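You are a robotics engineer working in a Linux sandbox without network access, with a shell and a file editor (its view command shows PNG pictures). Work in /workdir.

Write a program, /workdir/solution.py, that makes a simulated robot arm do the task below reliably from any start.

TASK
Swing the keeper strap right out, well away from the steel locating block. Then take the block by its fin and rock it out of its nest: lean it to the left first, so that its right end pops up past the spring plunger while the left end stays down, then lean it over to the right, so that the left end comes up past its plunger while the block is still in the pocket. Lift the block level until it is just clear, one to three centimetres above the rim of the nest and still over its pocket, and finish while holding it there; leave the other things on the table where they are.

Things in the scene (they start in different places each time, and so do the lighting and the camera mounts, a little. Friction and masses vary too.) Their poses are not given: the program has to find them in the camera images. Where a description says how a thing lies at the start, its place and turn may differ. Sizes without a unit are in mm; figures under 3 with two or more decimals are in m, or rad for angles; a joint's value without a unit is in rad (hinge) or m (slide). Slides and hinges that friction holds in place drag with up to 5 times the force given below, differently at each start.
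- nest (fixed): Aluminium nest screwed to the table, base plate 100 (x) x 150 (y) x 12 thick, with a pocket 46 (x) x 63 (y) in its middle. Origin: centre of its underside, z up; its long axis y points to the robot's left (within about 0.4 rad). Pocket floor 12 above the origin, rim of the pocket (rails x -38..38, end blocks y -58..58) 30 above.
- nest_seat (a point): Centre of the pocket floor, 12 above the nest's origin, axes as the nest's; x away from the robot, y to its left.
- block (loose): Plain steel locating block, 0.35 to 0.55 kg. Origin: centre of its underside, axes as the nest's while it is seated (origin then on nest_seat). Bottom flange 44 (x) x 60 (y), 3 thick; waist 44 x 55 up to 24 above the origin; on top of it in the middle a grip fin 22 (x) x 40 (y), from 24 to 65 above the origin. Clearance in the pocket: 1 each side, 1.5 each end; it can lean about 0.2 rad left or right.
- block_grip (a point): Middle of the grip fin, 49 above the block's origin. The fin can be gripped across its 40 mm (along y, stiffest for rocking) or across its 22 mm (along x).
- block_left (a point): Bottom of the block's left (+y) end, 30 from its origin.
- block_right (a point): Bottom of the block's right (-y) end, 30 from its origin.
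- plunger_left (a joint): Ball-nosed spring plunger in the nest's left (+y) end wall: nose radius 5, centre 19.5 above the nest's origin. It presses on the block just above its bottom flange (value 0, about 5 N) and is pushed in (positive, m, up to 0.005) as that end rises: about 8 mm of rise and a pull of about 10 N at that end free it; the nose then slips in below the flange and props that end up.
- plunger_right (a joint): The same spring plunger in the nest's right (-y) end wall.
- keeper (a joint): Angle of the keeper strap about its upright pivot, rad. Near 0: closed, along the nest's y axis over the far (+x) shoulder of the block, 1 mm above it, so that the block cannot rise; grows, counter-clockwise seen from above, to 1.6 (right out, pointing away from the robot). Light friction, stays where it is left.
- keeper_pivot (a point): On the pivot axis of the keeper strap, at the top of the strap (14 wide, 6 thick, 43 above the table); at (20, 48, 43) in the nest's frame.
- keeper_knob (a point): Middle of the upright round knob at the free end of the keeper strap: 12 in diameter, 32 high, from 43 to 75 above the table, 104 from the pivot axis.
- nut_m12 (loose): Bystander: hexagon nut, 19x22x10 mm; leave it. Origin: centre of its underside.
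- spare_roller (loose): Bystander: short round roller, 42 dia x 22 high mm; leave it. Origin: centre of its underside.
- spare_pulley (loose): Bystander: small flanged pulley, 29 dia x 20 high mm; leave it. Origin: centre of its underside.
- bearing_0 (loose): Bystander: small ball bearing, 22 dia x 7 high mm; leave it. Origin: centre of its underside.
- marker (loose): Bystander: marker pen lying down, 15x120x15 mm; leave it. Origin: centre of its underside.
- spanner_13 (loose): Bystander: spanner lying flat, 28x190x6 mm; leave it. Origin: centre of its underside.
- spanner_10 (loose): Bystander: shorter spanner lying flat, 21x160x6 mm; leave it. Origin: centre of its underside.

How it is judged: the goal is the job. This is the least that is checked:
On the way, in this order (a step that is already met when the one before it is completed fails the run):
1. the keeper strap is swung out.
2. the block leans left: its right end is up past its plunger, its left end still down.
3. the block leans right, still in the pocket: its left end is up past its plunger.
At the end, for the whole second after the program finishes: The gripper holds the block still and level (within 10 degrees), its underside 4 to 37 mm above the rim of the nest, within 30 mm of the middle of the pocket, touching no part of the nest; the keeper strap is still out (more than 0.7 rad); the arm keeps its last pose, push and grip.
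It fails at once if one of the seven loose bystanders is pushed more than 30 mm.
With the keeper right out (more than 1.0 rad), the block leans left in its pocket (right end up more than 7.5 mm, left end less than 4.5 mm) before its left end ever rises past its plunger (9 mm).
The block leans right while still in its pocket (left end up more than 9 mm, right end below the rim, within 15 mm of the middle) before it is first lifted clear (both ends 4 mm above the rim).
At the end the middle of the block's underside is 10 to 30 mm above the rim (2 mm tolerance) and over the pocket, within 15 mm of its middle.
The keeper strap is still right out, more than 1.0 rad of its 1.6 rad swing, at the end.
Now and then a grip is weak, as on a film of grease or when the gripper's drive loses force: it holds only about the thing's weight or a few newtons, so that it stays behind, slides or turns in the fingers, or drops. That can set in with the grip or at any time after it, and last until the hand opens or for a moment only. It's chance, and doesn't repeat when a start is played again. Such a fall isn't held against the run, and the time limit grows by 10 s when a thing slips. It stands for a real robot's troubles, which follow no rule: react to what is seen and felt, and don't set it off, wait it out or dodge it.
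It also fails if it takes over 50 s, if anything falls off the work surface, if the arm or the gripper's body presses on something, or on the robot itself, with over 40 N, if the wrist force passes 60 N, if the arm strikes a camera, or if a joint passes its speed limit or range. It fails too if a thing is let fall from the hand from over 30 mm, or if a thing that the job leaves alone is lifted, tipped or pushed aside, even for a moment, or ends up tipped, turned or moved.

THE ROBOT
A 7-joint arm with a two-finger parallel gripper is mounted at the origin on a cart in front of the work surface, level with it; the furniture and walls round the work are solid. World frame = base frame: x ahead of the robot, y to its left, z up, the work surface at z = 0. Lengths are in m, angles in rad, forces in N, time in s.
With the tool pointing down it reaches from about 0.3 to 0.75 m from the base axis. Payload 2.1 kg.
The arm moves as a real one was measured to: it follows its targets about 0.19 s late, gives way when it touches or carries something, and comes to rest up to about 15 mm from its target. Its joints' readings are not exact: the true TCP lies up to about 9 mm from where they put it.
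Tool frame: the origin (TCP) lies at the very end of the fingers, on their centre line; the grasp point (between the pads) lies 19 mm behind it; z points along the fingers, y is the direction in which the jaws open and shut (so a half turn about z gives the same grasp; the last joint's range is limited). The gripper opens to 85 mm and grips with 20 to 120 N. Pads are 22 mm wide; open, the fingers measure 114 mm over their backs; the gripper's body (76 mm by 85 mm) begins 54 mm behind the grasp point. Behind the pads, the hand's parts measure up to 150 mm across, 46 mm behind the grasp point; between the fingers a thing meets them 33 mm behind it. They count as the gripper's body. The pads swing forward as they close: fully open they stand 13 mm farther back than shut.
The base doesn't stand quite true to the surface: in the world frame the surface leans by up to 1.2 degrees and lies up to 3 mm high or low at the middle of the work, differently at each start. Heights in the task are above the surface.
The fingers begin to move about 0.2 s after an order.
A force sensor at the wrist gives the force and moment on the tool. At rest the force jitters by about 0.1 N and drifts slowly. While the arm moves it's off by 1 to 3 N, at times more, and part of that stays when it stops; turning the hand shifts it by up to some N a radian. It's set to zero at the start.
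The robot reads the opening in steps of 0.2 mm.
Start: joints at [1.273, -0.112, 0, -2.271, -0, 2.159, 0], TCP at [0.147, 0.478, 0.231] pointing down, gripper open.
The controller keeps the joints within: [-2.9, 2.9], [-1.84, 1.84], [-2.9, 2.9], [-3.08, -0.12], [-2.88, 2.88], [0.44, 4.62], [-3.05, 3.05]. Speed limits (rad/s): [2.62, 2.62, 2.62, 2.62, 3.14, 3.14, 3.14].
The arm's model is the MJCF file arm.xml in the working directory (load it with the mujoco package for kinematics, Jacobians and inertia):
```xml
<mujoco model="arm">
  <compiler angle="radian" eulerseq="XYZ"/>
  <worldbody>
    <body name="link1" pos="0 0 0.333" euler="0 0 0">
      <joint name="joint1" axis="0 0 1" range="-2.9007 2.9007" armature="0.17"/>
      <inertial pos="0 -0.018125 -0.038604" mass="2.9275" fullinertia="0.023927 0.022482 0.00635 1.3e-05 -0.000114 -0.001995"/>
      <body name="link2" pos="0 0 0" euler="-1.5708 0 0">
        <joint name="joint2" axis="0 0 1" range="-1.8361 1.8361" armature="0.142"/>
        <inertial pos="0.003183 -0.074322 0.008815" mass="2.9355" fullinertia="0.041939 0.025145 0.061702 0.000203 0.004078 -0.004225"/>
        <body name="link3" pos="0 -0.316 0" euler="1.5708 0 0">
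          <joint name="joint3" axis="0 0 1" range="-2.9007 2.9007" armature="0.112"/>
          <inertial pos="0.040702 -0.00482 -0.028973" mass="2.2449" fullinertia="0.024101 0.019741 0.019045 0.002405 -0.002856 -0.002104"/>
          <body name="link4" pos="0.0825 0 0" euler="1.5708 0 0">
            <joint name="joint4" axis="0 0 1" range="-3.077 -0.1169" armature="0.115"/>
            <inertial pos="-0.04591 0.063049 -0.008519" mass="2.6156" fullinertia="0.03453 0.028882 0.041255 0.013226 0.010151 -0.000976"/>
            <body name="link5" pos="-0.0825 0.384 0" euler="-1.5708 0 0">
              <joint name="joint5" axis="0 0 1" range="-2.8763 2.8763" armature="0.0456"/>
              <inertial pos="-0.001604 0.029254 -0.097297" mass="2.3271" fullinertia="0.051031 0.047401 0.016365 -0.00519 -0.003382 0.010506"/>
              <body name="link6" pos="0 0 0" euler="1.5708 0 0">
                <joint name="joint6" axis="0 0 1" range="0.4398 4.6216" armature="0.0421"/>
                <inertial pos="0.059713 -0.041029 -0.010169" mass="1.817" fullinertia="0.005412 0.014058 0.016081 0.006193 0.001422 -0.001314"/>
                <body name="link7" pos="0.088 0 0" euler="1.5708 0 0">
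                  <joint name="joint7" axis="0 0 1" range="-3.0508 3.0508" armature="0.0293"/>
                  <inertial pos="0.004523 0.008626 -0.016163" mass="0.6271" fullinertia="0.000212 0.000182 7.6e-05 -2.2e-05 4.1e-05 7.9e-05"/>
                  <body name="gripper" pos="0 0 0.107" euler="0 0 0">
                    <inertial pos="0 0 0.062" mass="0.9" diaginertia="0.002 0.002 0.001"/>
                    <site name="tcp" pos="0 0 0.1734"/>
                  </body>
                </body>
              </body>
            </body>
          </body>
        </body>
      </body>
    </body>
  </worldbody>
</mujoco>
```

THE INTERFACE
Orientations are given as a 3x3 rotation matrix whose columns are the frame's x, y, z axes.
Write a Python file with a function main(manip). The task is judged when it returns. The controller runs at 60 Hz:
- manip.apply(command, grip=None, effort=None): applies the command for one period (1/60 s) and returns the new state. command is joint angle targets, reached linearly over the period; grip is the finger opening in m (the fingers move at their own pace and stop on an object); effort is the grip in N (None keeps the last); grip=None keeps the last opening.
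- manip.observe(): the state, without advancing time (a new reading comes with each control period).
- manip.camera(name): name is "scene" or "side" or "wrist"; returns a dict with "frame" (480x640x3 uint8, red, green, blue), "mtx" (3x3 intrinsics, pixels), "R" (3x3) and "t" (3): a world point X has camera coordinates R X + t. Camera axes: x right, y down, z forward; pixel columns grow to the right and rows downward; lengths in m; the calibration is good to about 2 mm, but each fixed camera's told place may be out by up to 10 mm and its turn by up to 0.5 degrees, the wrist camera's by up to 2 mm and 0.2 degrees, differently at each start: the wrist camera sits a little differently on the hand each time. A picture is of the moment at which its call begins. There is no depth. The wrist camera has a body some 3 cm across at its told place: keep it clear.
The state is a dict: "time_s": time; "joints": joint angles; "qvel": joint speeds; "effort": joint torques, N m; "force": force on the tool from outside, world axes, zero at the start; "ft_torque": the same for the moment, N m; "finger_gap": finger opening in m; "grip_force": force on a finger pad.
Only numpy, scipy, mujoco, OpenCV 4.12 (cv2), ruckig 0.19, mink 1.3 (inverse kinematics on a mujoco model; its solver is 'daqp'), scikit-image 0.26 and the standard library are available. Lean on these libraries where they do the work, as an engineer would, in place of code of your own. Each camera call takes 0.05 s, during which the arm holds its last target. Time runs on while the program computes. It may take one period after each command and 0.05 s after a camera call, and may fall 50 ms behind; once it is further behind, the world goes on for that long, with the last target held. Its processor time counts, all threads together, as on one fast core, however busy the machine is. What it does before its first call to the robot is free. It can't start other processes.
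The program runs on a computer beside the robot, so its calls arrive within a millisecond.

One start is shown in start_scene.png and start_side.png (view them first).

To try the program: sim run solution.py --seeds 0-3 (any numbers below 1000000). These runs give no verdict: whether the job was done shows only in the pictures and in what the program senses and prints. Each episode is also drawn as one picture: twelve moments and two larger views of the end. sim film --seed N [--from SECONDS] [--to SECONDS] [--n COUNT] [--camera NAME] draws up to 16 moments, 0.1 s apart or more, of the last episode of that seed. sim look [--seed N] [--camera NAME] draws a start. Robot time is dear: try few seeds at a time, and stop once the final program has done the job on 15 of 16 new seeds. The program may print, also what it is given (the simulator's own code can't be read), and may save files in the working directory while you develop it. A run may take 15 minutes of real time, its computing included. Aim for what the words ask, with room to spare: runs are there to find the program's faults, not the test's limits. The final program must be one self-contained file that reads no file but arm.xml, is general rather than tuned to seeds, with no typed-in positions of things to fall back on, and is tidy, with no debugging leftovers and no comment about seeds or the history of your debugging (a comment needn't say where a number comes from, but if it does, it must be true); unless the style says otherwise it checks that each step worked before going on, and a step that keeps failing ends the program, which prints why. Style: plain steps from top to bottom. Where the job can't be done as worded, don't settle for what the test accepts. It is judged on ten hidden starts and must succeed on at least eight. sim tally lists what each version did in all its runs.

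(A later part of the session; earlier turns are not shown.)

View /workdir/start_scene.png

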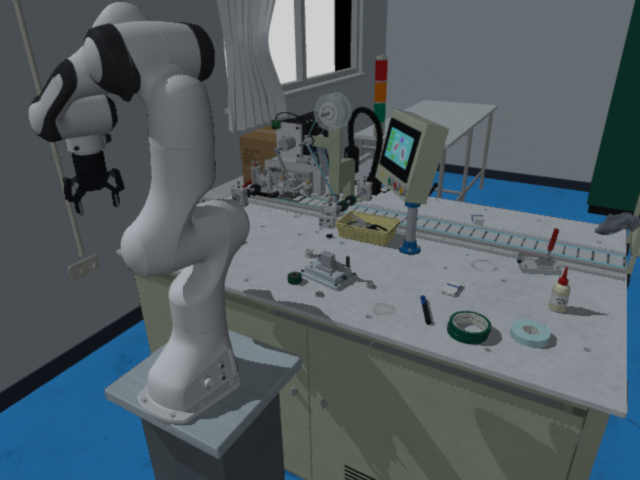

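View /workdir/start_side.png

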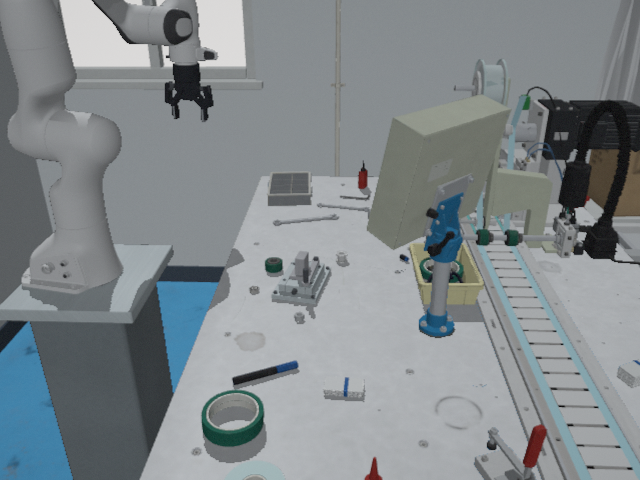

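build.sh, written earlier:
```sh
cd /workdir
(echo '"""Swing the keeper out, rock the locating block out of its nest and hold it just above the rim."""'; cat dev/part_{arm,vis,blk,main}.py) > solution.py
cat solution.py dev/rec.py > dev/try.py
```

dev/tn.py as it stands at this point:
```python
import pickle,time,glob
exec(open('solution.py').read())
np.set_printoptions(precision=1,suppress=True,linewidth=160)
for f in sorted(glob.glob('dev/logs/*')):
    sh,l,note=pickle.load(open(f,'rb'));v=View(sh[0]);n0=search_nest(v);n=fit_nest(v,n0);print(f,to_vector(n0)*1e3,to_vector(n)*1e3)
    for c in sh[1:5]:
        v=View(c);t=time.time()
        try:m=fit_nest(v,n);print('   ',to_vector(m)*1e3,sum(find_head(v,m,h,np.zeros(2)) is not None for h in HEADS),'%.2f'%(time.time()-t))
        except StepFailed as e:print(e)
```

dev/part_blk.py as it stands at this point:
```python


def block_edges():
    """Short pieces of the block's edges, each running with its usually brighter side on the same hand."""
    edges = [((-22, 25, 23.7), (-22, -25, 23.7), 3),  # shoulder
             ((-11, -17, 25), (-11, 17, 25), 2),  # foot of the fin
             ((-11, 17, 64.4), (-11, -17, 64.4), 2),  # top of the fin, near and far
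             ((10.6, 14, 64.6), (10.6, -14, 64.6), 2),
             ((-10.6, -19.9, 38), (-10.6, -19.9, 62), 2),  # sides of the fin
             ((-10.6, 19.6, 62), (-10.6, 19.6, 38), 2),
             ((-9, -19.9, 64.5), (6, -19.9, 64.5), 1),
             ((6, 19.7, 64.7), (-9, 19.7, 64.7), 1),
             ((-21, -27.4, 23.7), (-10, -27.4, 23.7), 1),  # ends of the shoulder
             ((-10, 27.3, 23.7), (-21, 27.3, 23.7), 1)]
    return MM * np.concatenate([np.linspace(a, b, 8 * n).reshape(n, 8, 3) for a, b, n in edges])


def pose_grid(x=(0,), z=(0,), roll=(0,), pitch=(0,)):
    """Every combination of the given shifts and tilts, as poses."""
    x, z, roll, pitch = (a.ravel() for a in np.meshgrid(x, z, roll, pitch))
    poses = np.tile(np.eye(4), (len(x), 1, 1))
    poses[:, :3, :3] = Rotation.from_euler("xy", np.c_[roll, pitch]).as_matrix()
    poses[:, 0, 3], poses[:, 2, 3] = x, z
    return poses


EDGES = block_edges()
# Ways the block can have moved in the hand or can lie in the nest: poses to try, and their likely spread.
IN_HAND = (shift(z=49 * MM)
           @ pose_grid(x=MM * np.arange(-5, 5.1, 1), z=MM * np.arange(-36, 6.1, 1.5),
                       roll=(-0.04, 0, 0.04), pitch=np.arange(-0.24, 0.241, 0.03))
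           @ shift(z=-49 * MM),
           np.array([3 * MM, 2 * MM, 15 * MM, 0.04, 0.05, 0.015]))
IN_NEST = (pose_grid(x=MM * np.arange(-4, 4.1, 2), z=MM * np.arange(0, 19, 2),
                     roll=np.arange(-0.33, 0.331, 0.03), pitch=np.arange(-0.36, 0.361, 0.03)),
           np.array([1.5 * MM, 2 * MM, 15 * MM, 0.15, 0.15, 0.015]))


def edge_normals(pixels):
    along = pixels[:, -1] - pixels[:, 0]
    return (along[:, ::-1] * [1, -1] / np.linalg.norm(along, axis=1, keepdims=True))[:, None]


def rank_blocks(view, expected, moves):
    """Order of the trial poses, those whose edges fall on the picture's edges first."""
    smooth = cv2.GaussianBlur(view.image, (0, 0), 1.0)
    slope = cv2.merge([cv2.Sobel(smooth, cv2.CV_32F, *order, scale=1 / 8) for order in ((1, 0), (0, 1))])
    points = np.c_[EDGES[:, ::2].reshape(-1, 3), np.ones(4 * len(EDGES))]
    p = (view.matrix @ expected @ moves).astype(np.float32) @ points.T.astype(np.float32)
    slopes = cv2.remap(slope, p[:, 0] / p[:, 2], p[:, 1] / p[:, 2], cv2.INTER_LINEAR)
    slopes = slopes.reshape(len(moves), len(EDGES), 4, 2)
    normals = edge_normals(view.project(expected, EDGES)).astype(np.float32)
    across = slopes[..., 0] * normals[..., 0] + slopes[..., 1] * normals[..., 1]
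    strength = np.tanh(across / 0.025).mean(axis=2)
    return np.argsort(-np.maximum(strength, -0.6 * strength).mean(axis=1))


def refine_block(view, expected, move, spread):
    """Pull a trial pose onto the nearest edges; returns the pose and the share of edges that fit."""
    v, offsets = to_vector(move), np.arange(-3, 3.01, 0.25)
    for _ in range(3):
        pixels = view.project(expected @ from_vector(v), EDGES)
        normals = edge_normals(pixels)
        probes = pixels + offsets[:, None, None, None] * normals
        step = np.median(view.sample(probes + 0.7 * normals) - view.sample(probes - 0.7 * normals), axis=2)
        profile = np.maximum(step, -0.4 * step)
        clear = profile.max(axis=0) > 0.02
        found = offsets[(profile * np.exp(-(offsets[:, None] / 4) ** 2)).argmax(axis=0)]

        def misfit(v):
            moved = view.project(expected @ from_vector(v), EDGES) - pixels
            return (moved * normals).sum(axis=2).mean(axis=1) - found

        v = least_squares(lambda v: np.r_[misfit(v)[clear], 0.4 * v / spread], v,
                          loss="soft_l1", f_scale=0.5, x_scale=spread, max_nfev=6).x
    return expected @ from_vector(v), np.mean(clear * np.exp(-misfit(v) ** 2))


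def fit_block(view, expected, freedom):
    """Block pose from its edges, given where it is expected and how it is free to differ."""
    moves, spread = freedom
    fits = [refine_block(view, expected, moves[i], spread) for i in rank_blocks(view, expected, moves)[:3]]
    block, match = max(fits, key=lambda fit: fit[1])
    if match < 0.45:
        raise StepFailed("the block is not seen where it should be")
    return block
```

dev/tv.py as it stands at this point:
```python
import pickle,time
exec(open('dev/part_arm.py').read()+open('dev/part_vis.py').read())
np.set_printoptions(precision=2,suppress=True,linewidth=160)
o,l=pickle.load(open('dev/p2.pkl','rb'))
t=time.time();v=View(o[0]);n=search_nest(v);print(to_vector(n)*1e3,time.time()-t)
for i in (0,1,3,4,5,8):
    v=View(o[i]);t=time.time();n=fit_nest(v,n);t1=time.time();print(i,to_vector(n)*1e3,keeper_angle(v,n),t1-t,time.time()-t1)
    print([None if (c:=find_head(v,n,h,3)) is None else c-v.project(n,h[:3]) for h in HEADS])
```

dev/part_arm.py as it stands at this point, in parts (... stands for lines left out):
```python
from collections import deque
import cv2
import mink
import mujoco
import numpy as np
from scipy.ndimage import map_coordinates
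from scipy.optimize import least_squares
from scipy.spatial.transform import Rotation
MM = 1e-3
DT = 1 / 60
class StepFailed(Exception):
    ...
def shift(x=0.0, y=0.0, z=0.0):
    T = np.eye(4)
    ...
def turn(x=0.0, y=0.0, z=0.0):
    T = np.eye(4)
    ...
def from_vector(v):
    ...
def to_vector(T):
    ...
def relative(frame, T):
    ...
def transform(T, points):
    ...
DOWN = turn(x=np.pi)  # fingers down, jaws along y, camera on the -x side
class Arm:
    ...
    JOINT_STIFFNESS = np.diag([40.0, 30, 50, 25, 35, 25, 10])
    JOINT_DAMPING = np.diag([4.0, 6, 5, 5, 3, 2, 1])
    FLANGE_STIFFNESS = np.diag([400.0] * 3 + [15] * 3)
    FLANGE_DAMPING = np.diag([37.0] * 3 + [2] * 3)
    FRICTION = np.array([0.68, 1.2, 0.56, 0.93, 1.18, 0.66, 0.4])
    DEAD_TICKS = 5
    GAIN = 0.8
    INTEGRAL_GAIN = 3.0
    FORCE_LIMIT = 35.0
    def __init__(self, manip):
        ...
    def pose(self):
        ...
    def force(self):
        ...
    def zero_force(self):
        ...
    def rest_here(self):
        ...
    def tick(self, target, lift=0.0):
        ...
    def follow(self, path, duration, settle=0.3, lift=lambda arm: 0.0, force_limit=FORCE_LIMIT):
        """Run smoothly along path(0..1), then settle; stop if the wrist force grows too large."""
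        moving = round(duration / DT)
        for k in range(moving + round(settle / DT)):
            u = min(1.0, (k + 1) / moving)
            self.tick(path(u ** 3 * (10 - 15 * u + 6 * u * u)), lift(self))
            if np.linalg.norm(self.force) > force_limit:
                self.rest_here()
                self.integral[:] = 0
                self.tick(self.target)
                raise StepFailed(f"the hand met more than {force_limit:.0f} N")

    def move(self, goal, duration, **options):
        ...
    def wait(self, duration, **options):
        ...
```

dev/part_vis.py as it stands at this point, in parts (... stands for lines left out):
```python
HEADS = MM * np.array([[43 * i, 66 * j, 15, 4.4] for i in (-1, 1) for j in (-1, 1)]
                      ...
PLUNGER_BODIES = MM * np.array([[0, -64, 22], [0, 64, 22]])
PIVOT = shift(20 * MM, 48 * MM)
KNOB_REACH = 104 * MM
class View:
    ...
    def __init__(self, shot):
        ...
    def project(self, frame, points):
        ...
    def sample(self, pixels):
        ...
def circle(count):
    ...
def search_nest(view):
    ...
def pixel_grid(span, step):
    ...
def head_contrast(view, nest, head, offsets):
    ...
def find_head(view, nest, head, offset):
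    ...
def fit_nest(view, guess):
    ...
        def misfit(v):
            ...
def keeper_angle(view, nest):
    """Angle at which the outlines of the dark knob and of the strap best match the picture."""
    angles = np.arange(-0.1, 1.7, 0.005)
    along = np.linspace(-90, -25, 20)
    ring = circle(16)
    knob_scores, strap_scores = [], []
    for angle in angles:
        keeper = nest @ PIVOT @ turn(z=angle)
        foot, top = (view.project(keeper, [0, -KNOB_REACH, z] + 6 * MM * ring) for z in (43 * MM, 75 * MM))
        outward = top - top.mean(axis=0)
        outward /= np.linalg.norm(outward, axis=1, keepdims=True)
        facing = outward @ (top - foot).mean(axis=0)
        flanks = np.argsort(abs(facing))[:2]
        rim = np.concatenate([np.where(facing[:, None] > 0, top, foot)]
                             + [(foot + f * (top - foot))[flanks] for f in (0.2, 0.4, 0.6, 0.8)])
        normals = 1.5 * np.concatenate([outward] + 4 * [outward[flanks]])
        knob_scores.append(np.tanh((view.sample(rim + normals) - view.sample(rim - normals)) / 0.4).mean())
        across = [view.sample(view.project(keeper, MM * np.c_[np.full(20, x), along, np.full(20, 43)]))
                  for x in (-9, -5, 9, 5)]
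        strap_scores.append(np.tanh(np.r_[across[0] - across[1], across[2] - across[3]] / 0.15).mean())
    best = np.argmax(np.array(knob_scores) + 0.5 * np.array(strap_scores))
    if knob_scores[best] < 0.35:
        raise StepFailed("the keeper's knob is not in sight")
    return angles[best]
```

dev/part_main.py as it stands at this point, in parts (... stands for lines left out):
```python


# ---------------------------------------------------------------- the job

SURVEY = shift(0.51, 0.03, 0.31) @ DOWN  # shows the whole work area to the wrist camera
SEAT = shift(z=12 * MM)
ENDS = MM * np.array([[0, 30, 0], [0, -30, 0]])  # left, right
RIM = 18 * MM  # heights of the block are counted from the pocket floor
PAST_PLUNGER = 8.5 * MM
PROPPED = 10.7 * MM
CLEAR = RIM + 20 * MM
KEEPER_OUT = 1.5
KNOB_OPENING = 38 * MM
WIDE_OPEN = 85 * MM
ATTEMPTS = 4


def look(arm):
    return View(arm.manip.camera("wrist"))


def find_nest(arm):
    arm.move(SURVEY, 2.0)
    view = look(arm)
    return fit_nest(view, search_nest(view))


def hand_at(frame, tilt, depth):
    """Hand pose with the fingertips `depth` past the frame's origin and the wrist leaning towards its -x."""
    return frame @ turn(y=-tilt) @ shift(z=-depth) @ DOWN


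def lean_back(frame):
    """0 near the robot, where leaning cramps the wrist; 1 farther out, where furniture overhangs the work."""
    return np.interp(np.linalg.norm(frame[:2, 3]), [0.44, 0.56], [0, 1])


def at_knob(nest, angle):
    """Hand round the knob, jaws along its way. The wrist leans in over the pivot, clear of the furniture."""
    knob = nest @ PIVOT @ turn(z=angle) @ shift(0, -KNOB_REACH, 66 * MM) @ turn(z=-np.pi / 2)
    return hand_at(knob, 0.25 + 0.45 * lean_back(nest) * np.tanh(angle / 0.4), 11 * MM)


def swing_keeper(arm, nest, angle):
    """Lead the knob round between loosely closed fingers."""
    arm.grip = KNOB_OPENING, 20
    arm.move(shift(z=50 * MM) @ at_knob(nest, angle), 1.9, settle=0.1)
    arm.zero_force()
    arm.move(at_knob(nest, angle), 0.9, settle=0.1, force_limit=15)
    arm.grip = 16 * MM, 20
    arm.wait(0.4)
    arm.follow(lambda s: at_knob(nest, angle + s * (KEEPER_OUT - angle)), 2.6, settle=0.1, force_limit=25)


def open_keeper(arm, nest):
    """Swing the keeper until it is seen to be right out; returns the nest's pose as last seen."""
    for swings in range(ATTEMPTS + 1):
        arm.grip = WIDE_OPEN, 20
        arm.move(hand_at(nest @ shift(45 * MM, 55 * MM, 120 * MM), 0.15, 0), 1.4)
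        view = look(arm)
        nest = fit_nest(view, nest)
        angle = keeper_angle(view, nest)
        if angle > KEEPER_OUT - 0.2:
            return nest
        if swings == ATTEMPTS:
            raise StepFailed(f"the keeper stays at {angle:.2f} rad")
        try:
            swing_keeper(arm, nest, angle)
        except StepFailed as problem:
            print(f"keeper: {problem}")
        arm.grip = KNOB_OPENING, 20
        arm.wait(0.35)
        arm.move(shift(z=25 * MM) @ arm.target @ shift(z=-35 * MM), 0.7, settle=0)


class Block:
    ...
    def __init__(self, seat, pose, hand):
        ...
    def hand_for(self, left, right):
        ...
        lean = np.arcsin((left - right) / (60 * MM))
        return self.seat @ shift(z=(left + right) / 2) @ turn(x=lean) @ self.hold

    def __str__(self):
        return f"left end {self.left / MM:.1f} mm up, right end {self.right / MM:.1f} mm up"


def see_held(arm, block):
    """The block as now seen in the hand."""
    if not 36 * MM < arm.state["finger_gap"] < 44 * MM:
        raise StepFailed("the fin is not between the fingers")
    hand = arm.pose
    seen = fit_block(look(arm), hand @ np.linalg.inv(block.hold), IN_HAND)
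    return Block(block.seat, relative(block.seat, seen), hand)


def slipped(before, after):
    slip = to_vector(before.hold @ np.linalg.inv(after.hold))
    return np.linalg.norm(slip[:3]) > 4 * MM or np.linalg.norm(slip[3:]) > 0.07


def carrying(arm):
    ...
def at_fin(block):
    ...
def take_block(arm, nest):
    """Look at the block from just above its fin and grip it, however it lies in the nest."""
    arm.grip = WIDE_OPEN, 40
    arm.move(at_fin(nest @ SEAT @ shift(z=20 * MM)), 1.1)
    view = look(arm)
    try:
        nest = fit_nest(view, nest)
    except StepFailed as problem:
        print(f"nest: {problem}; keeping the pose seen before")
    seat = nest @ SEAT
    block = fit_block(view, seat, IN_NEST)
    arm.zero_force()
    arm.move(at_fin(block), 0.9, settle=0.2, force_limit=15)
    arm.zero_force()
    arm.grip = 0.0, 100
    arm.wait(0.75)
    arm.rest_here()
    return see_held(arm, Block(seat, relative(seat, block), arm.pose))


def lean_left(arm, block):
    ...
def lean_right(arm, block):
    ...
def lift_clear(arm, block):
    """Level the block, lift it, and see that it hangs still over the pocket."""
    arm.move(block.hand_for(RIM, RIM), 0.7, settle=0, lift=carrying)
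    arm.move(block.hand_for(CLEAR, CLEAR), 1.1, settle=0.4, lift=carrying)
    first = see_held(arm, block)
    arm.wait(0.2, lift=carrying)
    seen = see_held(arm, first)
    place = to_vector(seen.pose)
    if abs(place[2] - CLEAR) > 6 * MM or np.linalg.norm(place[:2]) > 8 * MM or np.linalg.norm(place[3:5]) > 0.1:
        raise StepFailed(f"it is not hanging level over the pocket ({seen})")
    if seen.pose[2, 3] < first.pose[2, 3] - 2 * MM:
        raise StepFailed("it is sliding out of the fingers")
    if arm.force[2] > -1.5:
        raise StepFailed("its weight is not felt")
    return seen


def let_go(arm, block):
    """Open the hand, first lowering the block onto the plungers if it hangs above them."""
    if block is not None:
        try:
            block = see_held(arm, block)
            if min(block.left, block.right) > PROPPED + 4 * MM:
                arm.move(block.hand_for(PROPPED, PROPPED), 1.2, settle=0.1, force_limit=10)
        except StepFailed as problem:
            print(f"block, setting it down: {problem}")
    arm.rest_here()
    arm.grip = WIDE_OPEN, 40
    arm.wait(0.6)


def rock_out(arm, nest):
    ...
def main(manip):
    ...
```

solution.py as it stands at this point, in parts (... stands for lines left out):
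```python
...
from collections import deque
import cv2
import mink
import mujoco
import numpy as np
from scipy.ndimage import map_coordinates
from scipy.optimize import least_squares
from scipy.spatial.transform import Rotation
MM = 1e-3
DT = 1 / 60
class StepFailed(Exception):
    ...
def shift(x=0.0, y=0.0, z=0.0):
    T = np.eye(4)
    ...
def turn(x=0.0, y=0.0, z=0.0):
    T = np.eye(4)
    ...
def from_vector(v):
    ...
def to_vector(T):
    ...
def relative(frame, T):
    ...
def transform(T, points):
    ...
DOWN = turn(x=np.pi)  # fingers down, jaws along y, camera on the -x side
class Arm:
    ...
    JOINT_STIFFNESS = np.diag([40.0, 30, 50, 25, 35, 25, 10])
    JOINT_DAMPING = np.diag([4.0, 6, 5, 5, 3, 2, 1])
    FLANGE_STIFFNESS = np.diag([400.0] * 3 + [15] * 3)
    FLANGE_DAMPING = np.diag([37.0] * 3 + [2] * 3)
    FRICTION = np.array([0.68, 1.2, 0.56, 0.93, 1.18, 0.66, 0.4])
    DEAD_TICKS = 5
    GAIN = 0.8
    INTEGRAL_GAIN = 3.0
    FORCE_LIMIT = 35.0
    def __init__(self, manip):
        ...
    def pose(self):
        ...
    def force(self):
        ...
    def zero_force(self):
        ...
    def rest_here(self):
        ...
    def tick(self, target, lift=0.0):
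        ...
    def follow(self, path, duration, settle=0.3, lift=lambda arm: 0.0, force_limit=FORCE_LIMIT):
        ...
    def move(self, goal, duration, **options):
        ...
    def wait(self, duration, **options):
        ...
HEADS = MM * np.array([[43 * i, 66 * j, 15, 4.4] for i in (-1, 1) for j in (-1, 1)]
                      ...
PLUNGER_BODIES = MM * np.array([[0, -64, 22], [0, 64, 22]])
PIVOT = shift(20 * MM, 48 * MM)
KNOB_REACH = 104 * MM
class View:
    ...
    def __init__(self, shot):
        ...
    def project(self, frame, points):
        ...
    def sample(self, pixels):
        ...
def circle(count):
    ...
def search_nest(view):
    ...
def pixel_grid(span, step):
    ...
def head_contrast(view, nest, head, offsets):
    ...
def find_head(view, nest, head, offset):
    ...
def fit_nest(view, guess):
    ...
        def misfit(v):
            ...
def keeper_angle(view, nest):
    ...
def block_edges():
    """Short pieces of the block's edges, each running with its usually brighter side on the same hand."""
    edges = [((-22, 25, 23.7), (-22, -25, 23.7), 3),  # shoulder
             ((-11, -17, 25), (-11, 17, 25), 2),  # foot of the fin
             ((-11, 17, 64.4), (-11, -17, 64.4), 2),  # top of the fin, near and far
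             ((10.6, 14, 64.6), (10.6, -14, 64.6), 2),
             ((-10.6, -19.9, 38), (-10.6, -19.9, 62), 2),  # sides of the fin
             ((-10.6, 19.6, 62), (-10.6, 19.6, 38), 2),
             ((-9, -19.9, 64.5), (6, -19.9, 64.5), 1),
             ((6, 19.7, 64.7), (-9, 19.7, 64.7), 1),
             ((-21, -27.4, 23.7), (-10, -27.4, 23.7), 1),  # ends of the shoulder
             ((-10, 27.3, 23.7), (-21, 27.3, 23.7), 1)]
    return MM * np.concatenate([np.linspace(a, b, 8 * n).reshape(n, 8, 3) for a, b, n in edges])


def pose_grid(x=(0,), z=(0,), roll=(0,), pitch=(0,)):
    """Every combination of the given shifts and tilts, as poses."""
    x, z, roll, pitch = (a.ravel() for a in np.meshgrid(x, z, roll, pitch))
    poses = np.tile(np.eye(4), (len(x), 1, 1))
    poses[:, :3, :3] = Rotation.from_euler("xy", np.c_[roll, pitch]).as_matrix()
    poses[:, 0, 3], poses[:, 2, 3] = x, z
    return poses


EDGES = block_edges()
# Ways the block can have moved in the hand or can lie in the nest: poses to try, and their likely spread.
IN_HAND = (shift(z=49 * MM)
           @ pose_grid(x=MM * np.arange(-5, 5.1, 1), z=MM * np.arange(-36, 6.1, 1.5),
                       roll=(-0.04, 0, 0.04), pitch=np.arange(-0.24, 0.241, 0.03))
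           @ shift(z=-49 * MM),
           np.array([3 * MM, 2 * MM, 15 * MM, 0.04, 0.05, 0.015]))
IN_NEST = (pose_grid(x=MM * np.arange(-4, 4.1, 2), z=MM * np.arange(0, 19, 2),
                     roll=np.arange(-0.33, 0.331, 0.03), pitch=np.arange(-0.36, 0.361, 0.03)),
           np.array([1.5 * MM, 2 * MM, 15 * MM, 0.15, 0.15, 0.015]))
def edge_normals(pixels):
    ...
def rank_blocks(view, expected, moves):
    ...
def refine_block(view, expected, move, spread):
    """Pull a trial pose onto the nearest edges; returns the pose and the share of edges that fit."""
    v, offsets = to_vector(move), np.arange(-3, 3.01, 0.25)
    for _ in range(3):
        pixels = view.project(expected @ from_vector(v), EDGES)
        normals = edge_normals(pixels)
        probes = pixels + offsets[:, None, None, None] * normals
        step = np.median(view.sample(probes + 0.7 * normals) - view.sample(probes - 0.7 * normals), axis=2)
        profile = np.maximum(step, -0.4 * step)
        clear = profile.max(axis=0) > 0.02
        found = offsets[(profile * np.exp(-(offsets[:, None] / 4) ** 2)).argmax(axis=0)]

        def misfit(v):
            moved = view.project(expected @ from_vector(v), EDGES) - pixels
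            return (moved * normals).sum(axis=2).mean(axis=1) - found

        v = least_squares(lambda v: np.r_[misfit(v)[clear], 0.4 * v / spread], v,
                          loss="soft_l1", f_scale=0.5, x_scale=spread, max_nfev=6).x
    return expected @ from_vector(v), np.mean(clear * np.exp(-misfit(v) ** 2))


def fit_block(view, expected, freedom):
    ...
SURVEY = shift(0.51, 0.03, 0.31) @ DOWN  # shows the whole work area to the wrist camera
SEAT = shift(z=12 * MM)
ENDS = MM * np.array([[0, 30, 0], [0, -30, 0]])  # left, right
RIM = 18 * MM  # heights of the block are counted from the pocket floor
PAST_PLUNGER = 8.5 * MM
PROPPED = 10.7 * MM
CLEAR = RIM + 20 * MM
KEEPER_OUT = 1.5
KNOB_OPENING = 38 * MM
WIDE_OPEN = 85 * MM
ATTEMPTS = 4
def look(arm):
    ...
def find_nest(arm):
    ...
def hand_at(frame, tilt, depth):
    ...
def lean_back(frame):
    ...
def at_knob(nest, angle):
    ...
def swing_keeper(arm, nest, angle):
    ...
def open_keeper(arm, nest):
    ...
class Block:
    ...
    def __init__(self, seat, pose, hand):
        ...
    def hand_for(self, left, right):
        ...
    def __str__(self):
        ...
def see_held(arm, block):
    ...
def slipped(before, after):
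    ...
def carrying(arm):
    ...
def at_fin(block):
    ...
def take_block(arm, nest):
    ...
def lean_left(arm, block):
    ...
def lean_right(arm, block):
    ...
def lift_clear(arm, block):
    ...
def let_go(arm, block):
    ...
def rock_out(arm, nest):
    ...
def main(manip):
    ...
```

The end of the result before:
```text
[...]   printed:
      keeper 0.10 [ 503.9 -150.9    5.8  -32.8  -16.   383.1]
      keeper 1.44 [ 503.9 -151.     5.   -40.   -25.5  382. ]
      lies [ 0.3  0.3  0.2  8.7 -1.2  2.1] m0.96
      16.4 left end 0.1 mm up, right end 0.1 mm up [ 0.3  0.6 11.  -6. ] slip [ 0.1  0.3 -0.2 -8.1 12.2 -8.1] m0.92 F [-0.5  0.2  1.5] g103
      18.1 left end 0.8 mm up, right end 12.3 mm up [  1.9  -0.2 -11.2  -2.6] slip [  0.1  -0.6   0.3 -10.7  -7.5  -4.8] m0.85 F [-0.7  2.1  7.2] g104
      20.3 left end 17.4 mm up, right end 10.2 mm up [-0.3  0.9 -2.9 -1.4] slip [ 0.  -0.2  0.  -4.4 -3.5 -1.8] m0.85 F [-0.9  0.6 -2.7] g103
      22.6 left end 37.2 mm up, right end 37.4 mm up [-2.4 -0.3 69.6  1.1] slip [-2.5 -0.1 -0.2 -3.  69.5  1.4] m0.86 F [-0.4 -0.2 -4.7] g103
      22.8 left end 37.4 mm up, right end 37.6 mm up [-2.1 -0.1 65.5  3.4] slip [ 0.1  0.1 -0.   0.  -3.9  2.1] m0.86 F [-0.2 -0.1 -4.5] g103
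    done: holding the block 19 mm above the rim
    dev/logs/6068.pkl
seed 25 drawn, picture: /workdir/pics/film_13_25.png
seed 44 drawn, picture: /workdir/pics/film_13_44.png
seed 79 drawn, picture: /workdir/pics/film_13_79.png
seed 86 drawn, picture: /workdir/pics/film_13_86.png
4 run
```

```bash
cd /workdir && cat > dev/ov.py <<'E'
import pickle,sys
exec(open('solution.py').read())
np.set_printoptions(precision=1,suppress=True,linewidth=160)
M=mujoco.MjModel.from_xml_path('arm.xml');D=mujoco.MjData(M)
def fk(q):
    D.qpos[:]=q;mujoco.mj_kinematics(M,D);T=shift(*D.site_xpos[0]);T[:3,:3]=D.site_xmat[0].reshape(3,3);return T
out=[]
for a in sys.argv[1:]:
    f,k=a.split(':');k=int(k);sh,l,note=pickle.load(open('dev/logs/%s.pkl'%f,'rb'))
    print(f,'max F keeper phase',max(np.linalg.norm(s['force']) for c,s in l if s['time_s']<15))
    t,seat,hold=note[k];c=min(sh,key=lambda c:abs(c['s']['time_s']-t));v=View(c);px=v.project(fk(c['s']['joints'])@np.linalg.inv(hold),EDGES)
    g=c['frame'][180:400,260:440,::-1];im=cv2.resize(cv2.convertScaleAbs(g,alpha=130/np.median(g)),None,fx=3.5,fy=3.5,interpolation=cv2.INTER_CUBIC)
    for p in px.reshape(-1,2):cv2.circle(im,tuple(np.rint((p-[260,180]+.5)*3.5-.5).astype(int)),1,(0,0,255),-1)
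    out.append(im)
cv2.imwrite('dev/b.png',np.vstack([np.hstack(out[i:i+3]) for i in range(0,len(out),3)]))
E
python dev/ov.py 2948:0 2948:1 6068:2 6068:3 99077:1 97813:3
```

View /workdir/dev/b.png

```text
2948 max F keeper phase 3.079279079084716
2948 max F keeper phase 3.079279079084716
6068 max F keeper phase 4.809200602795966
6068 max F keeper phase 4.809200602795966
99077 max F keeper phase 4.688958311081518
97813 max F keeper phase 3.1098082131738063
```

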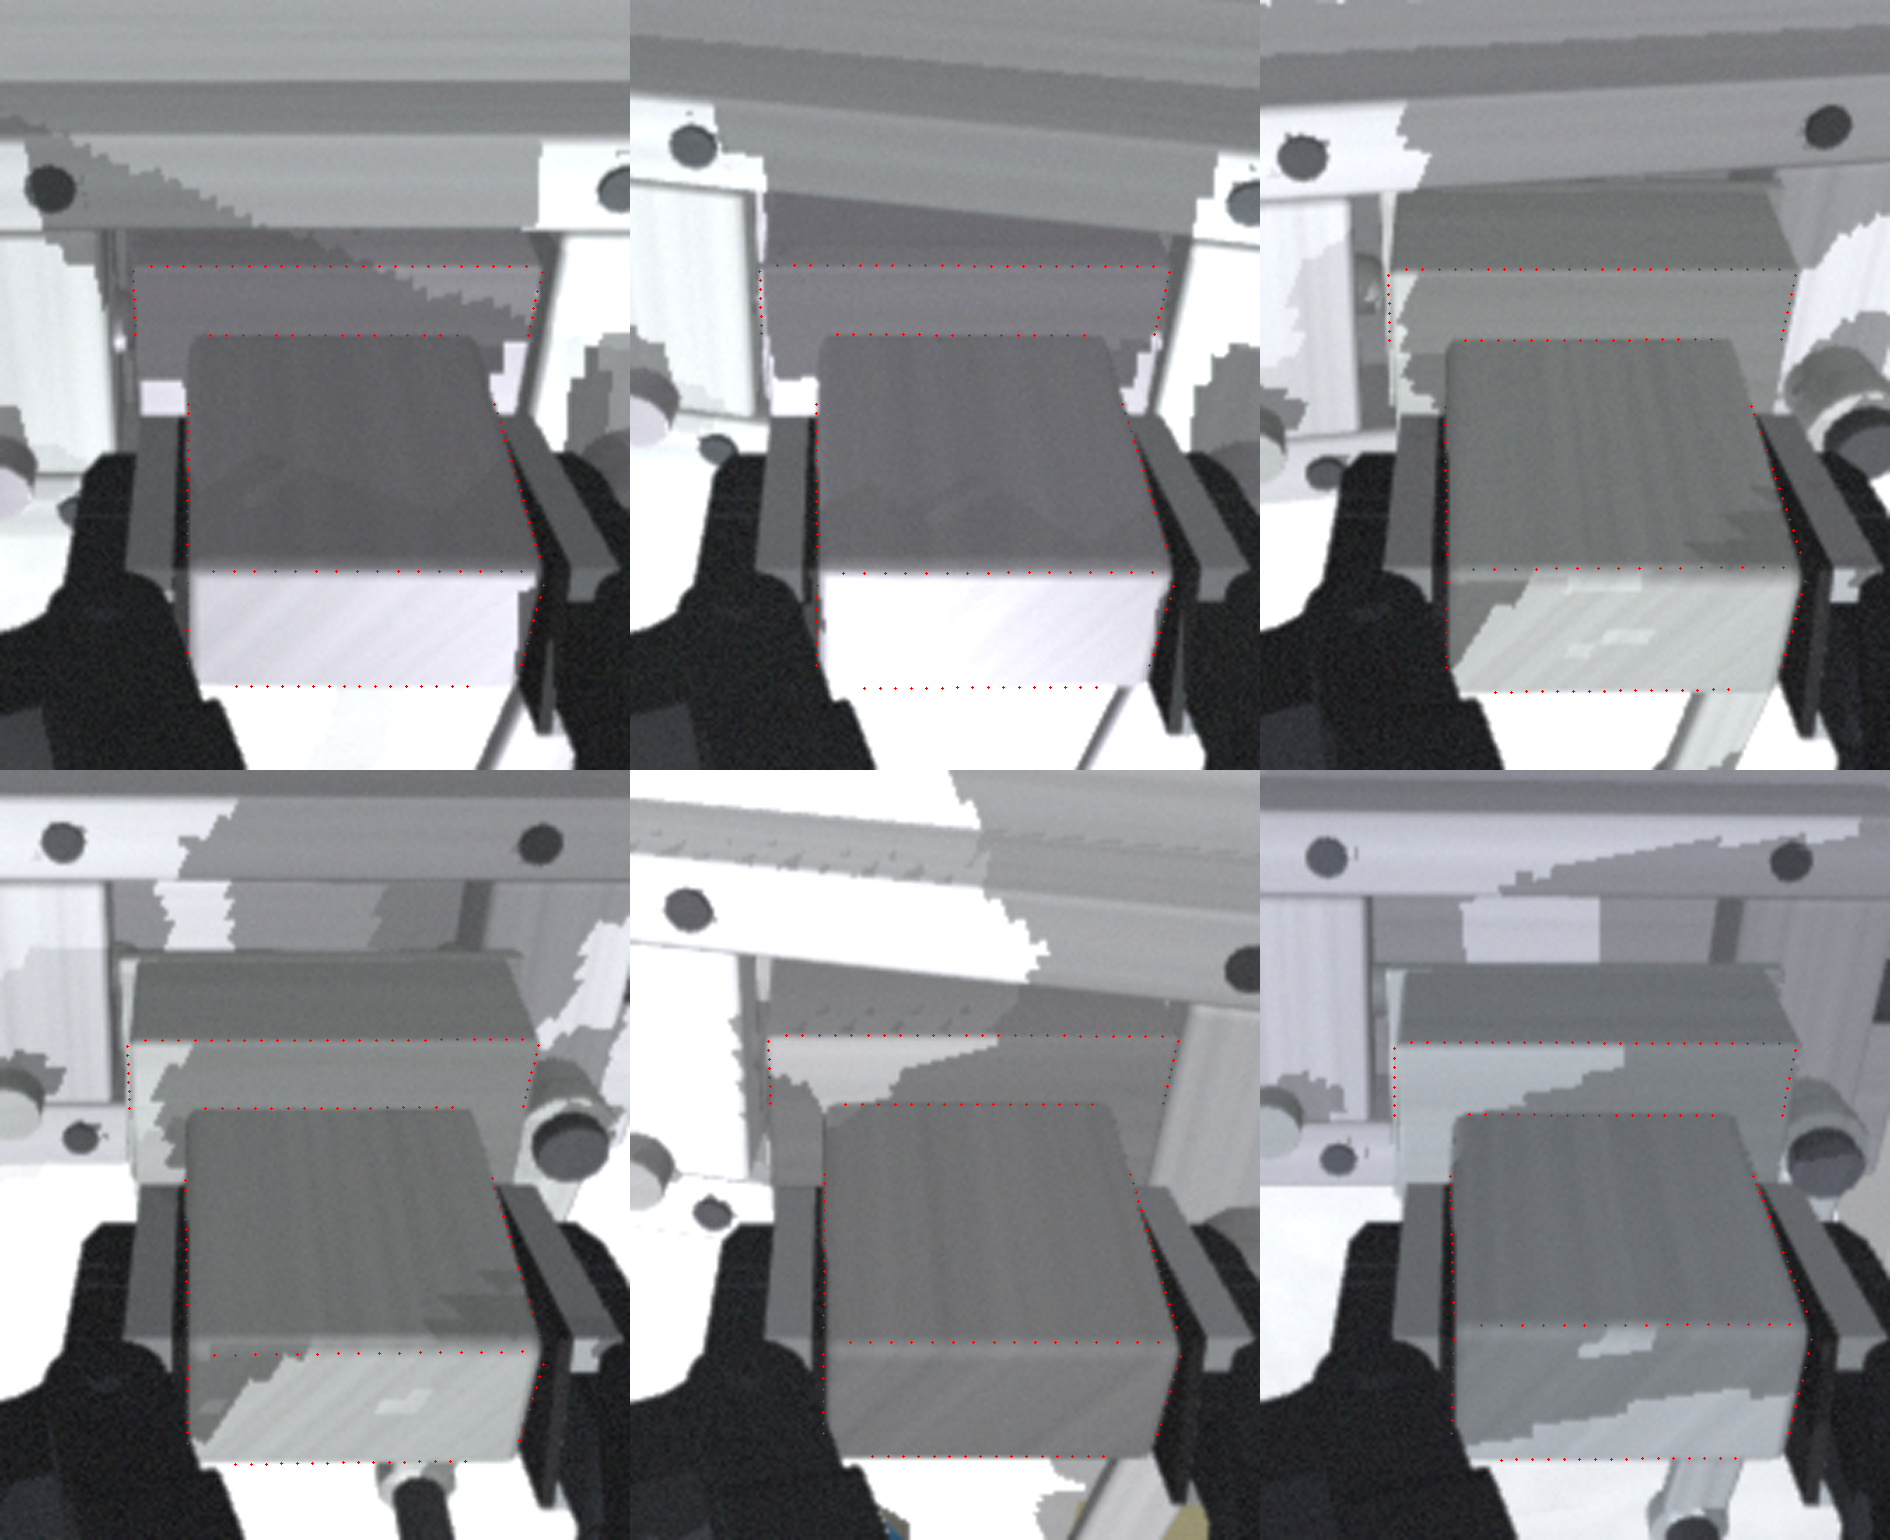

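```bash
cd /workdir && cat > dev/ev.py <<'E'
import pickle,sys,glob
src=open('solution.py').read()
np.set_printoptions(precision=1,suppress=True,linewidth=160)
def run(label,reps):
    s=src
    for a,b in reps:assert a in s,a;s=s.replace(a,b)
    g={};exec(s,g);globals().update({k:v for k,v in g.items() if k!='__builtins__'})
    M=mujoco.MjModel.from_xml_path('arm.xml');D=mujoco.MjData(M)
    def fk(q):
        D.qpos[:]=q;mujoco.mj_kinematics(M,D);T=shift(*D.site_xpos[0]);T[:3,:3]=D.site_xmat[0].reshape(3,3);return T
    A=[];B=[]
    for f in glob.glob('dev/logs/*'):
        sh,l,note=pickle.load(open(f,'rb'));seat=note[0][1]
        if len(sh)!=9:continue
        A.append(to_vector(relative(seat,fit_block(View(sh[3]),seat,IN_NEST))))
        h0=relative(seat,fk(sh[4]['s']['joints']))
        for c in sh[4:]:
            e=fk(c['s']['joints'])@np.linalg.inv(h0);B.append(to_vector(relative(e,fit_block(View(c),e,IN_HAND))))
    A=np.array(A)*1e3;B=np.array(B)*1e3;print(label,'\n nest max',abs(A).max(0),'hand rms',np.sqrt((B**2).mean(0)),'max',abs(B).max(0))
import numpy
run('base',[])
W=lambda w:('misfit(v)[clear]','(misfit(v)*np.r_[[1]*5,%s,%s,[1]*10])[clear]'%(w,w))
P=[('0.04, 0.05, 0.015','0.04, 0.025, 0.015'),('0.15, 0.15, 0.015','0.15, 0.04, 0.015')]
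Bv=('(-11, 17, 64.4), (-11, -17, 64.4)','(-10.6, 17, 64.5), (-10.6, -17, 64.5)')
run('w.3',[W(.3)]);run('w.3+prior',[W(.3)]+P);run('w.3+prior+bevel',[W(.3),Bv]+P);run('w.15+prior',[W(.15),Bv]+P)
E
sed -i '1a import numpy as np' dev/ev.py; python dev/ev.py
```

```text
base 
 nest max [ 1.6  0.3  0.4 10.3 45.8  7. ] hand rms [ 0.9  0.6  0.3 16.3 31.4 11.8] max [ 1.7  1.4  0.4 33.7 61.3 21.6]
w.3 
 nest max [ 1.5  0.3  0.5  9.2 44.3  7.8] hand rms [ 0.8  0.4  0.2 14.6 39.3  9.2] max [ 1.6  1.   0.3 26.8 59.7 15.2]
w.3+prior 
 nest max [ 1.2  0.5  1.4 17.  14.5  5.7] hand rms [ 0.7  0.4  0.2 14.7 33.8 10.3] max [ 1.3  1.   0.4 25.8 51.8 17.9]
w.3+prior+bevel 
 nest max [ 1.   0.5  1.6 18.1  5.7  7.7] hand rms [ 0.5  0.5  0.2 16.1 29.8 10.8] max [ 1.   1.3  0.4 34.5 47.2 19.2]
w.15+prior 
 nest max [ 0.5  0.7  1.6 20.4 11.3  7. ] hand rms [ 0.7  0.5  0.2 15.  36.1 10.5] max [ 1.2  1.   0.4 27.  46.1 17.8]
```

```bash
cd /workdir && sed -i "s/abs(B).max(0))/abs(B).max(0));print(B[:,4].reshape(-1,5),A[:,4])/; s/^run('w.3',.*/run('w.3+prior+bevel',[W(.3),Bv]+P);run('w.5+prior+bevel',[W(.5),Bv]+P)/" dev/ev.py && python dev/ev.py
```

```text
base 
 nest max [ 1.6  0.3  0.4 10.3 45.8  7. ] hand rms [ 0.9  0.6  0.3 16.3 31.4 11.8] max [ 1.7  1.4  0.4 33.7 61.3 21.6]
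[[ 8.8  2.5  0.1 58.4 61.3]
 [ 0.7 -1.8 -3.3 -1.  -0.9]
 [50.3 53.6 50.5 46.  47.4]
 [ 2.9  2.9  3.7 -6.7  5.3]] [-1.2 -2.6 45.8 -0.2]
w.3+prior+bevel 
 nest max [ 1.   0.5  1.6 18.1  5.7  7.7] hand rms [ 0.5  0.5  0.2 16.1 29.8 10.8] max [ 1.   1.3  0.4 34.5 47.2 19.2]
[[21.6 30.6 32.9 44.3 47.2]
 [23.2 17.9  5.4 20.3 21.7]
 [38.4 40.3 37.4 36.6 39.3]
 [14.6 22.7 16.1 21.2 21.4]] [ 3.7 -2.1  5.7 -4.3]
w.5+prior+bevel 
 nest max [ 1.3  0.5  1.4 17.8 16.7  5.9] hand rms [ 0.6  0.6  0.2 16.3 24.9 10.6] max [ 1.3  1.5  0.4 35.7 51.4 18.7]
[[10.9  3.9 27.4 44.7 51.4]
 [ 6.2  4.5 -5.6  6.7  7.3]
 [37.7 39.8 35.1 33.3 35.6]
 [ 5.1  7.1  3.7  0.9  5.2]] [-2.5 -5.9 16.7 -6.8]
```

```bash
cd /workdir && python - <<'E'
def sub(f,*ps):
    s=open(f).read()
    for a,b in ps:assert a in s,a;s=s.replace(a,b)
    open(f,'w').write(s)
sub('dev/part_blk.py',('0.04, 0.05, 0.015','0.04, 0.025, 0.015'),('0.15, 0.15, 0.015','0.15, 0.04, 0.015'),
('(-11, 17, 64.4), (-11, -17, 64.4)','(-10.6, 17, 64.5), (-10.6, -17, 64.5)'),
('misfit(v)[clear]','(EDGE_WEIGHTS * misfit(v))[clear]'),
('EDGES = block_edges()\n','''EDGES = block_edges()
EDGE_WEIGHTS = np.ones(len(EDGES))
EDGE_WEIGHTS[5:7] = 0.5  # the fin's near top edge is bevelled, so it seems to shift with the light

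'''))
sub('dev/part_arm.py',('''                self.tick(self.target)
''','''                for _ in range(20):
                    self.tick(self.target)
'''))
sub('dev/part_vis.py',('''    best = np.argmax(np.array(knob_scores) + 0.5 * np.array(strap_scores))
    if knob_scores[best] < 0.35:
        raise StepFailed("the keeper's knob is not in sight")
    return angles[best]
''','''    scores = np.array(knob_scores) + 0.5 * np.array(strap_scores)
    if scores.max() < 0.35:
        raise StepFailed("the keeper is not in sight")
    return angles[scores.argmax()]
'''))
s=open('dev/part_main.py').read()
fn=s[s.index('def find_nest'):s.index('def hand_at')]
ok=s[s.index('        arm.grip = WIDE_OPEN, 20\n'):s.index('        if angle > KEEPER_OUT')]
lg=s[s.index('    if block is not None:'):s.index('    arm.rest_here()\n    arm.grip = WIDE_OPEN')]
sub('dev/part_main.py',
('SURVEY = shift(0.51, 0.03, 0.31) @ DOWN  # shows the whole work area to the wrist camera\n','SURVEY_POINTS = [(0.51, 0.03, 0.31), (0.50, -0.1, 0.26), (0.53, 0.14, 0.26)]  # hand places to search from\n'),
(fn,'''def find_nest(arm):
    for point in SURVEY_POINTS:
        arm.move(shift(*point) @ DOWN, 2.0)
        view = look(arm)
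        try:
            return fit_nest(view, search_nest(view))
        except StepFailed as problem:
            print(f"nest: {problem}")
    raise StepFailed("the nest was not found")


'''),
(ok,'        nest, angle = inspect_keeper(arm, nest)\n'),
('def swing_keeper','''def inspect_keeper(arm, nest):
    """The nest's pose and the keeper's angle from close by, from another place if a look is unclear."""
    arm.grip = WIDE_OPEN, 20
    for x, y, z in ((45, 55, 120), (65, 80, 135), (35, 30, 135)):
        arm.move(hand_at(nest @ shift(x * MM, y * MM, z * MM), 0.15, 0), 1.4)
        view = look(arm)
        try:
            seen = fit_nest(view, nest)
            return seen, keeper_angle(view, seen)
        except StepFailed as problem:
            print(f"keeper: {problem}")
    raise StepFailed("the nest and its keeper could not be made out")


def swing_keeper'''),
('''def see_held(arm, block):
    """The block as now seen in the hand."""
    if not 36 * MM < arm.state["finger_gap"] < 44 * MM:
''','''def on_fin(arm):
    return 36 * MM < arm.state["finger_gap"] < 44 * MM


def see_held(arm, block):
    """The block as now seen in the hand."""
    if not on_fin(arm):
'''),
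(lg,'''    if block is not None and on_fin(arm):
        try:
            block = see_held(arm, block)
        except StepFailed as problem:
            print(f"block: {problem}; setting it down by feel")
        rest = block.hand_for(PROPPED, PROPPED)
        if arm.pose[2, 3] > rest[2, 3] + 6 * MM:
            try:
                arm.move(rest, 1.3, settle=0.1, force_limit=10)
            except StepFailed:
                print("block: it touched down early")
'''),
('> 4 * MM or np.linalg.norm(slip[3:]) > 0.07','> 5 * MM or np.linalg.norm(slip[3:]) > 0.1'),
('''    if abs(place[2] - CLEAR) > 6 * MM or np.linalg.norm(place[:2]) > 8 * MM or np.linalg.norm(place[3:5]) > 0.1:
''','''    height, off_centre, tilt = place[2], np.linalg.norm(place[:2]), np.linalg.norm(place[3:5])
    if abs(height - CLEAR) > 6 * MM or off_centre > 8 * MM or tilt > 0.11:
'''),
('seen.pose[2, 3] < first.pose[2, 3] - 2 * MM','height < first.pose[2, 3] - 1.3 * MM'))
E
bash dev/build.sh
(cat dev/try.py; echo 'FAULT=(6.25,99,.0432)')>dev/fb.py; (cat dev/try.py; echo 'FAULT=(5.6,5.75,.0425)')>dev/fc.py
sim run dev/fb.py --seeds 0,16; sim run dev/fc.py --seeds 26
```

```text
seed 0: ran (30.79 s, 0.24 s of it while the program computed)
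  peaks (forces smoothed over 0.04 s; joint_speed as a share of its limit): {'wrist_N': 7.75, 'joint_speed': 0.52}
  printed:
      keeper 0.02 [ 623.    49.4    7.5   -0.   -19.1 -376. ]
      keeper 1.47 [ 622.9   49.3    7.9   -5.6  -19.7 -379.9]
      lies [ 0.3  0.8 -0.1 16.8  0.9 11.2] m0.83
      16.4 left end -1.1 mm up, right end -1.1 mm up [1.4 1.  8.1 9.2] slip [  1.2   0.2  -1.  -16.1   7.3  -2.1] m0.73 F [-2.2 -1.3  2.1] g105
      18.0 left end -0.3 mm up, right end 10.5 mm up [-0.9 -0.3 -1.2 -0. ] slip [-0.7 -0.   1.   3.5 -0.5 -1.9] m0.76 F [ 0.4 -0.1  1.1] g104
      20.3 left end 17.5 mm up, right end 10.5 mm up [ 0.8  1.6  0.4 -6.2] slip [ 0.4 -0.4 -0.8 -8.5  1.1 -6.8] m0.74 F [ 0.4  1.9 -2.7] g104
      22.5 left end 27.8 mm up, right end 26.9 mm up [ -4.3  -1.1  90.4 -13.5] slip [ -6.5  -1.4 -13.7  12.2  95.1 -13.5] m0.50 F [-0.2  0.5  0.2] g0
      22.8 left end 26.6 mm up, right end 28.2 mm up [-19.9  -2.9 351.5 -10.3] slip [-13.9  -2.3   1.8 -40.4 257.   -0.6] m0.74 F [-0.1  0.1 -0.1] g0
    block: it is not hanging level over the pocket (left end 26.6 mm up, right end 28.2 mm up)
      22.8 left end 13.2 mm up, right end 15.7 mm up [   3.4   -1.7 -103.6    6. ] slip [   3.1   -2.3  -23.5  -41.1 -102.9    5.7] m0.48 F [-0.1  0.1 -0.1] g0
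      lies [ -0.5  -1.5  13.1 -10.  325.3   3.4] m0.59
      26.9 left end 10.4 mm up, right end 11.9 mm up [ -0.1  -3.9 372.8  -0.4] slip [  1.   -2.4  -1.7 -14.1  47.5  -5.8] m0.81 F [-1.5 -3.7  0.9] g102
      29.1 left end 38.8 mm up, right end 39.9 mm up [ -1.3  -1.1   4.6 -15.2] slip [ -0.9  -1.2   0.5 -17.9   4.7 -14.7] m0.67 F [ 0.1  0.3 -4.8] g101
      29.4 left end 38.7 mm up, right end 40.4 mm up [ -1.8  -1.7  12.8 -18.5] slip [ -0.6  -0.6   0.1 -10.2   8.1  -3.2] m0.66 F [ 0.1  0.1 -4.8] g101
    done: holding the block 22 mm above the rim
    dev/logs/4079.pkl
seed 16: ran (36.42 s, 0.62 s of it while the program computed)
  peaks (forces smoothed over 0.04 s; joint_speed as a share of its limit): {'wrist_N': 23.15, 'joint_speed': 0.43}
  printed:
      keeper 0.09 [ 622.2   92.5    6.8  -12.6  -11.8 -114.8]
      keeper 1.45 [ 622.4   92.4    7.3  -19.7  -19.9 -116.5]
      lies [ 0.4  0.2  0.4  9.3 -4.9 -3. ] m0.88
      16.5 left end -0.3 mm up, right end 0.7 mm up [  0.8  -0.2   7.3 -35. ] slip [  0.5  -0.5  -0.1 -25.9  12.  -31.9] m0.70 F [-0.5 -0.3  0.7] g103
      18.2 left end -0.7 mm up, right end 10.9 mm up [-0.7 -0.9  0.  -1.1] slip [ -0.5  -0.8   0.1 -12.7   0.5  -2.8] m0.77 F [0.3 0.1 2.7] g103
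      20.4 left end 17.9 mm up, right end 9.7 mm up [ 0.3  1.5  3.6 13.5] slip [ 0.4  0.9 -0.5 12.3  4.5 12.7] m0.75 F [ 0.3  1.3 -4.5] g103
      22.7 left end 22.7 mm up, right end 23.8 mm up [ -4.   -4.  -20.1 -13.7] slip [ -6.2  -3.  -17.6 -20.  -15.3 -13.3] m0.46 F [-0.2 -0.  -0.2] g0
      22.9 left end 21.9 mm up, right end 24.7 mm up [ -8.5  -2.8 112.1 -15.7] slip [ -2.4  -1.6   2.1 -26.9 128.3  -2.9] m0.54 F [ 0.1  0.3 -0.3] g0
    block: it is not hanging level over the pocket (left end 21.9 mm up, right end 24.7 mm up)
    block: the block is not seen where it should be; setting it down by feel
    block: it touched down early
    block: the block is not seen where it should be
    block: the block is not seen where it should be
      lies [   0.5   -1.2    6.1  158.7   49.7 -133.4] m0.54
      32.3 left end 13.7 mm up, right end 2.7 mm up [   0.5   -0.2   45.6 -125.5] slip [-0.2  1.3  2.  28.8 -1.6  8.8] m0.67 F [-1.8 -1.3  2. ] g99
      34.0 left end 13.5 mm up, right end 23.5 mm up [ 2.9  0.8 22.3  5.9] slip [-1.2  0.4 -0.2  7.2 35.9  5.1] m0.70 F [-3.6 -2.5 20.9] g105
    block: it did not lean left (left end 13.5 mm up, right end 23.5 mm up)
      34.0 left end 13.7 mm up, right end 23.8 mm up [ 3.5  0.8 -0.1  3.1] slip [-0.6  0.3  0.1  5.8 13.9  0.5] m0.66 F [-3.6 -2.5 20.9] g105
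    block: it touched down early
    stopped: the block could not be rocked out
    dev/logs/4449.pkl
seed 0 drawn, picture: /workdir/pics/film_15_0.png
seed 16 drawn, picture: /workdir/pics/film_15_16.png
2 run
seed 26: ran (30.85 s, 0.3 s of it while the program computed)
  peaks (forces smoothed over 0.04 s; joint_speed as a share of its limit): {'wrist_N': 7.85, 'joint_speed': 0.59}
  printed:
      keeper 0.01 [ 468.2 -156.7    3.5  -21.   -12.7  177.7]
      keeper 1.45 [ 468.2 -157.2    3.4  -28.3  -17.5  175.1]
      lies [ 0.8  0.2 -0.1  4.7 -9.2 -0.4] m0.95
      16.5 left end -0.5 mm up, right end -0.0 mm up [  1.2   0.5  -1.4 -10.1] slip [  0.4   0.3  -0.2 -13.4   7.7  -9.6] m0.88 F [ 0.4 -0.  -0. ] g104
      18.1 left end -0.2 mm up, right end 11.4 mm up [  0.4   0.5  -3.2 -10. ] slip [ -0.3  -1.    0.4 -14.7  -1.1 -11.2] m0.84 F [2.6 1.1 0.5] g104
      20.4 left end 17.1 mm up, right end 8.6 mm up [-1.   2.4  9.3  8.8] slip [-0.1  1.2 -0.3 18.   7.8  8.1] m0.81 F [-0.8  0.2  1. ] g104
      22.6 left end 14.0 mm up, right end 12.9 mm up [  0.5   1.1 -14.1   8.9] slip [  0.4   0.9 -24.3  18.4 -15.2   8.4] m0.84 F [-0.  -0.1 -5.2] g100
      22.9 left end 14.0 mm up, right end 12.4 mm up [  0.5   1.3 -15.   15.6] slip [ 0.2  0.5 -0.3  8.7 -1.1  7.1] m0.83 F [-0.2 -0.2 -5.1] g100
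    block: it is not hanging level over the pocket (left end 14.0 mm up, right end 12.4 mm up)
      22.9 left end 13.8 mm up, right end 12.5 mm up [  0.4   1.1 -12.4  10. ] slip [  0.5   1.2 -24.5  22.9 -13.8   9.9] m0.83 F [-0.2 -0.2 -5.1] g100
      lies [ -0.1   2.   12.4  31.9 -73.6   5.4] m0.93
      27.0 left end 13.0 mm up, right end 11.2 mm up [ -0.1   1.9 -69.9   5.2] slip [-0.  -0.1 -0.2 -1.6  3.8 -0.2] m0.88 F [ 0.4 -0.5  1.1] g102
      29.2 left end 36.2 mm up, right end 35.8 mm up [  1.9   0.  -18.1   0.1] slip [  1.4   0.3  -2.3   6.4 -18.3   0.4] m0.82 F [ 0.  -0.4 -4.9] g104
      29.5 left end 36.2 mm up, right end 35.9 mm up [  1.8   0.1 -21.4  -1.1] slip [ 0.  -0.1  0.1 -1.4 -3.7 -1.4] m0.87 F [-0.2 -0.3 -5. ] g104
    done: holding the block 18 mm above the rim
    dev/logs/98489.pkl
seed 26 drawn, picture: /workdir/pics/film_16_26.png
1 run
```

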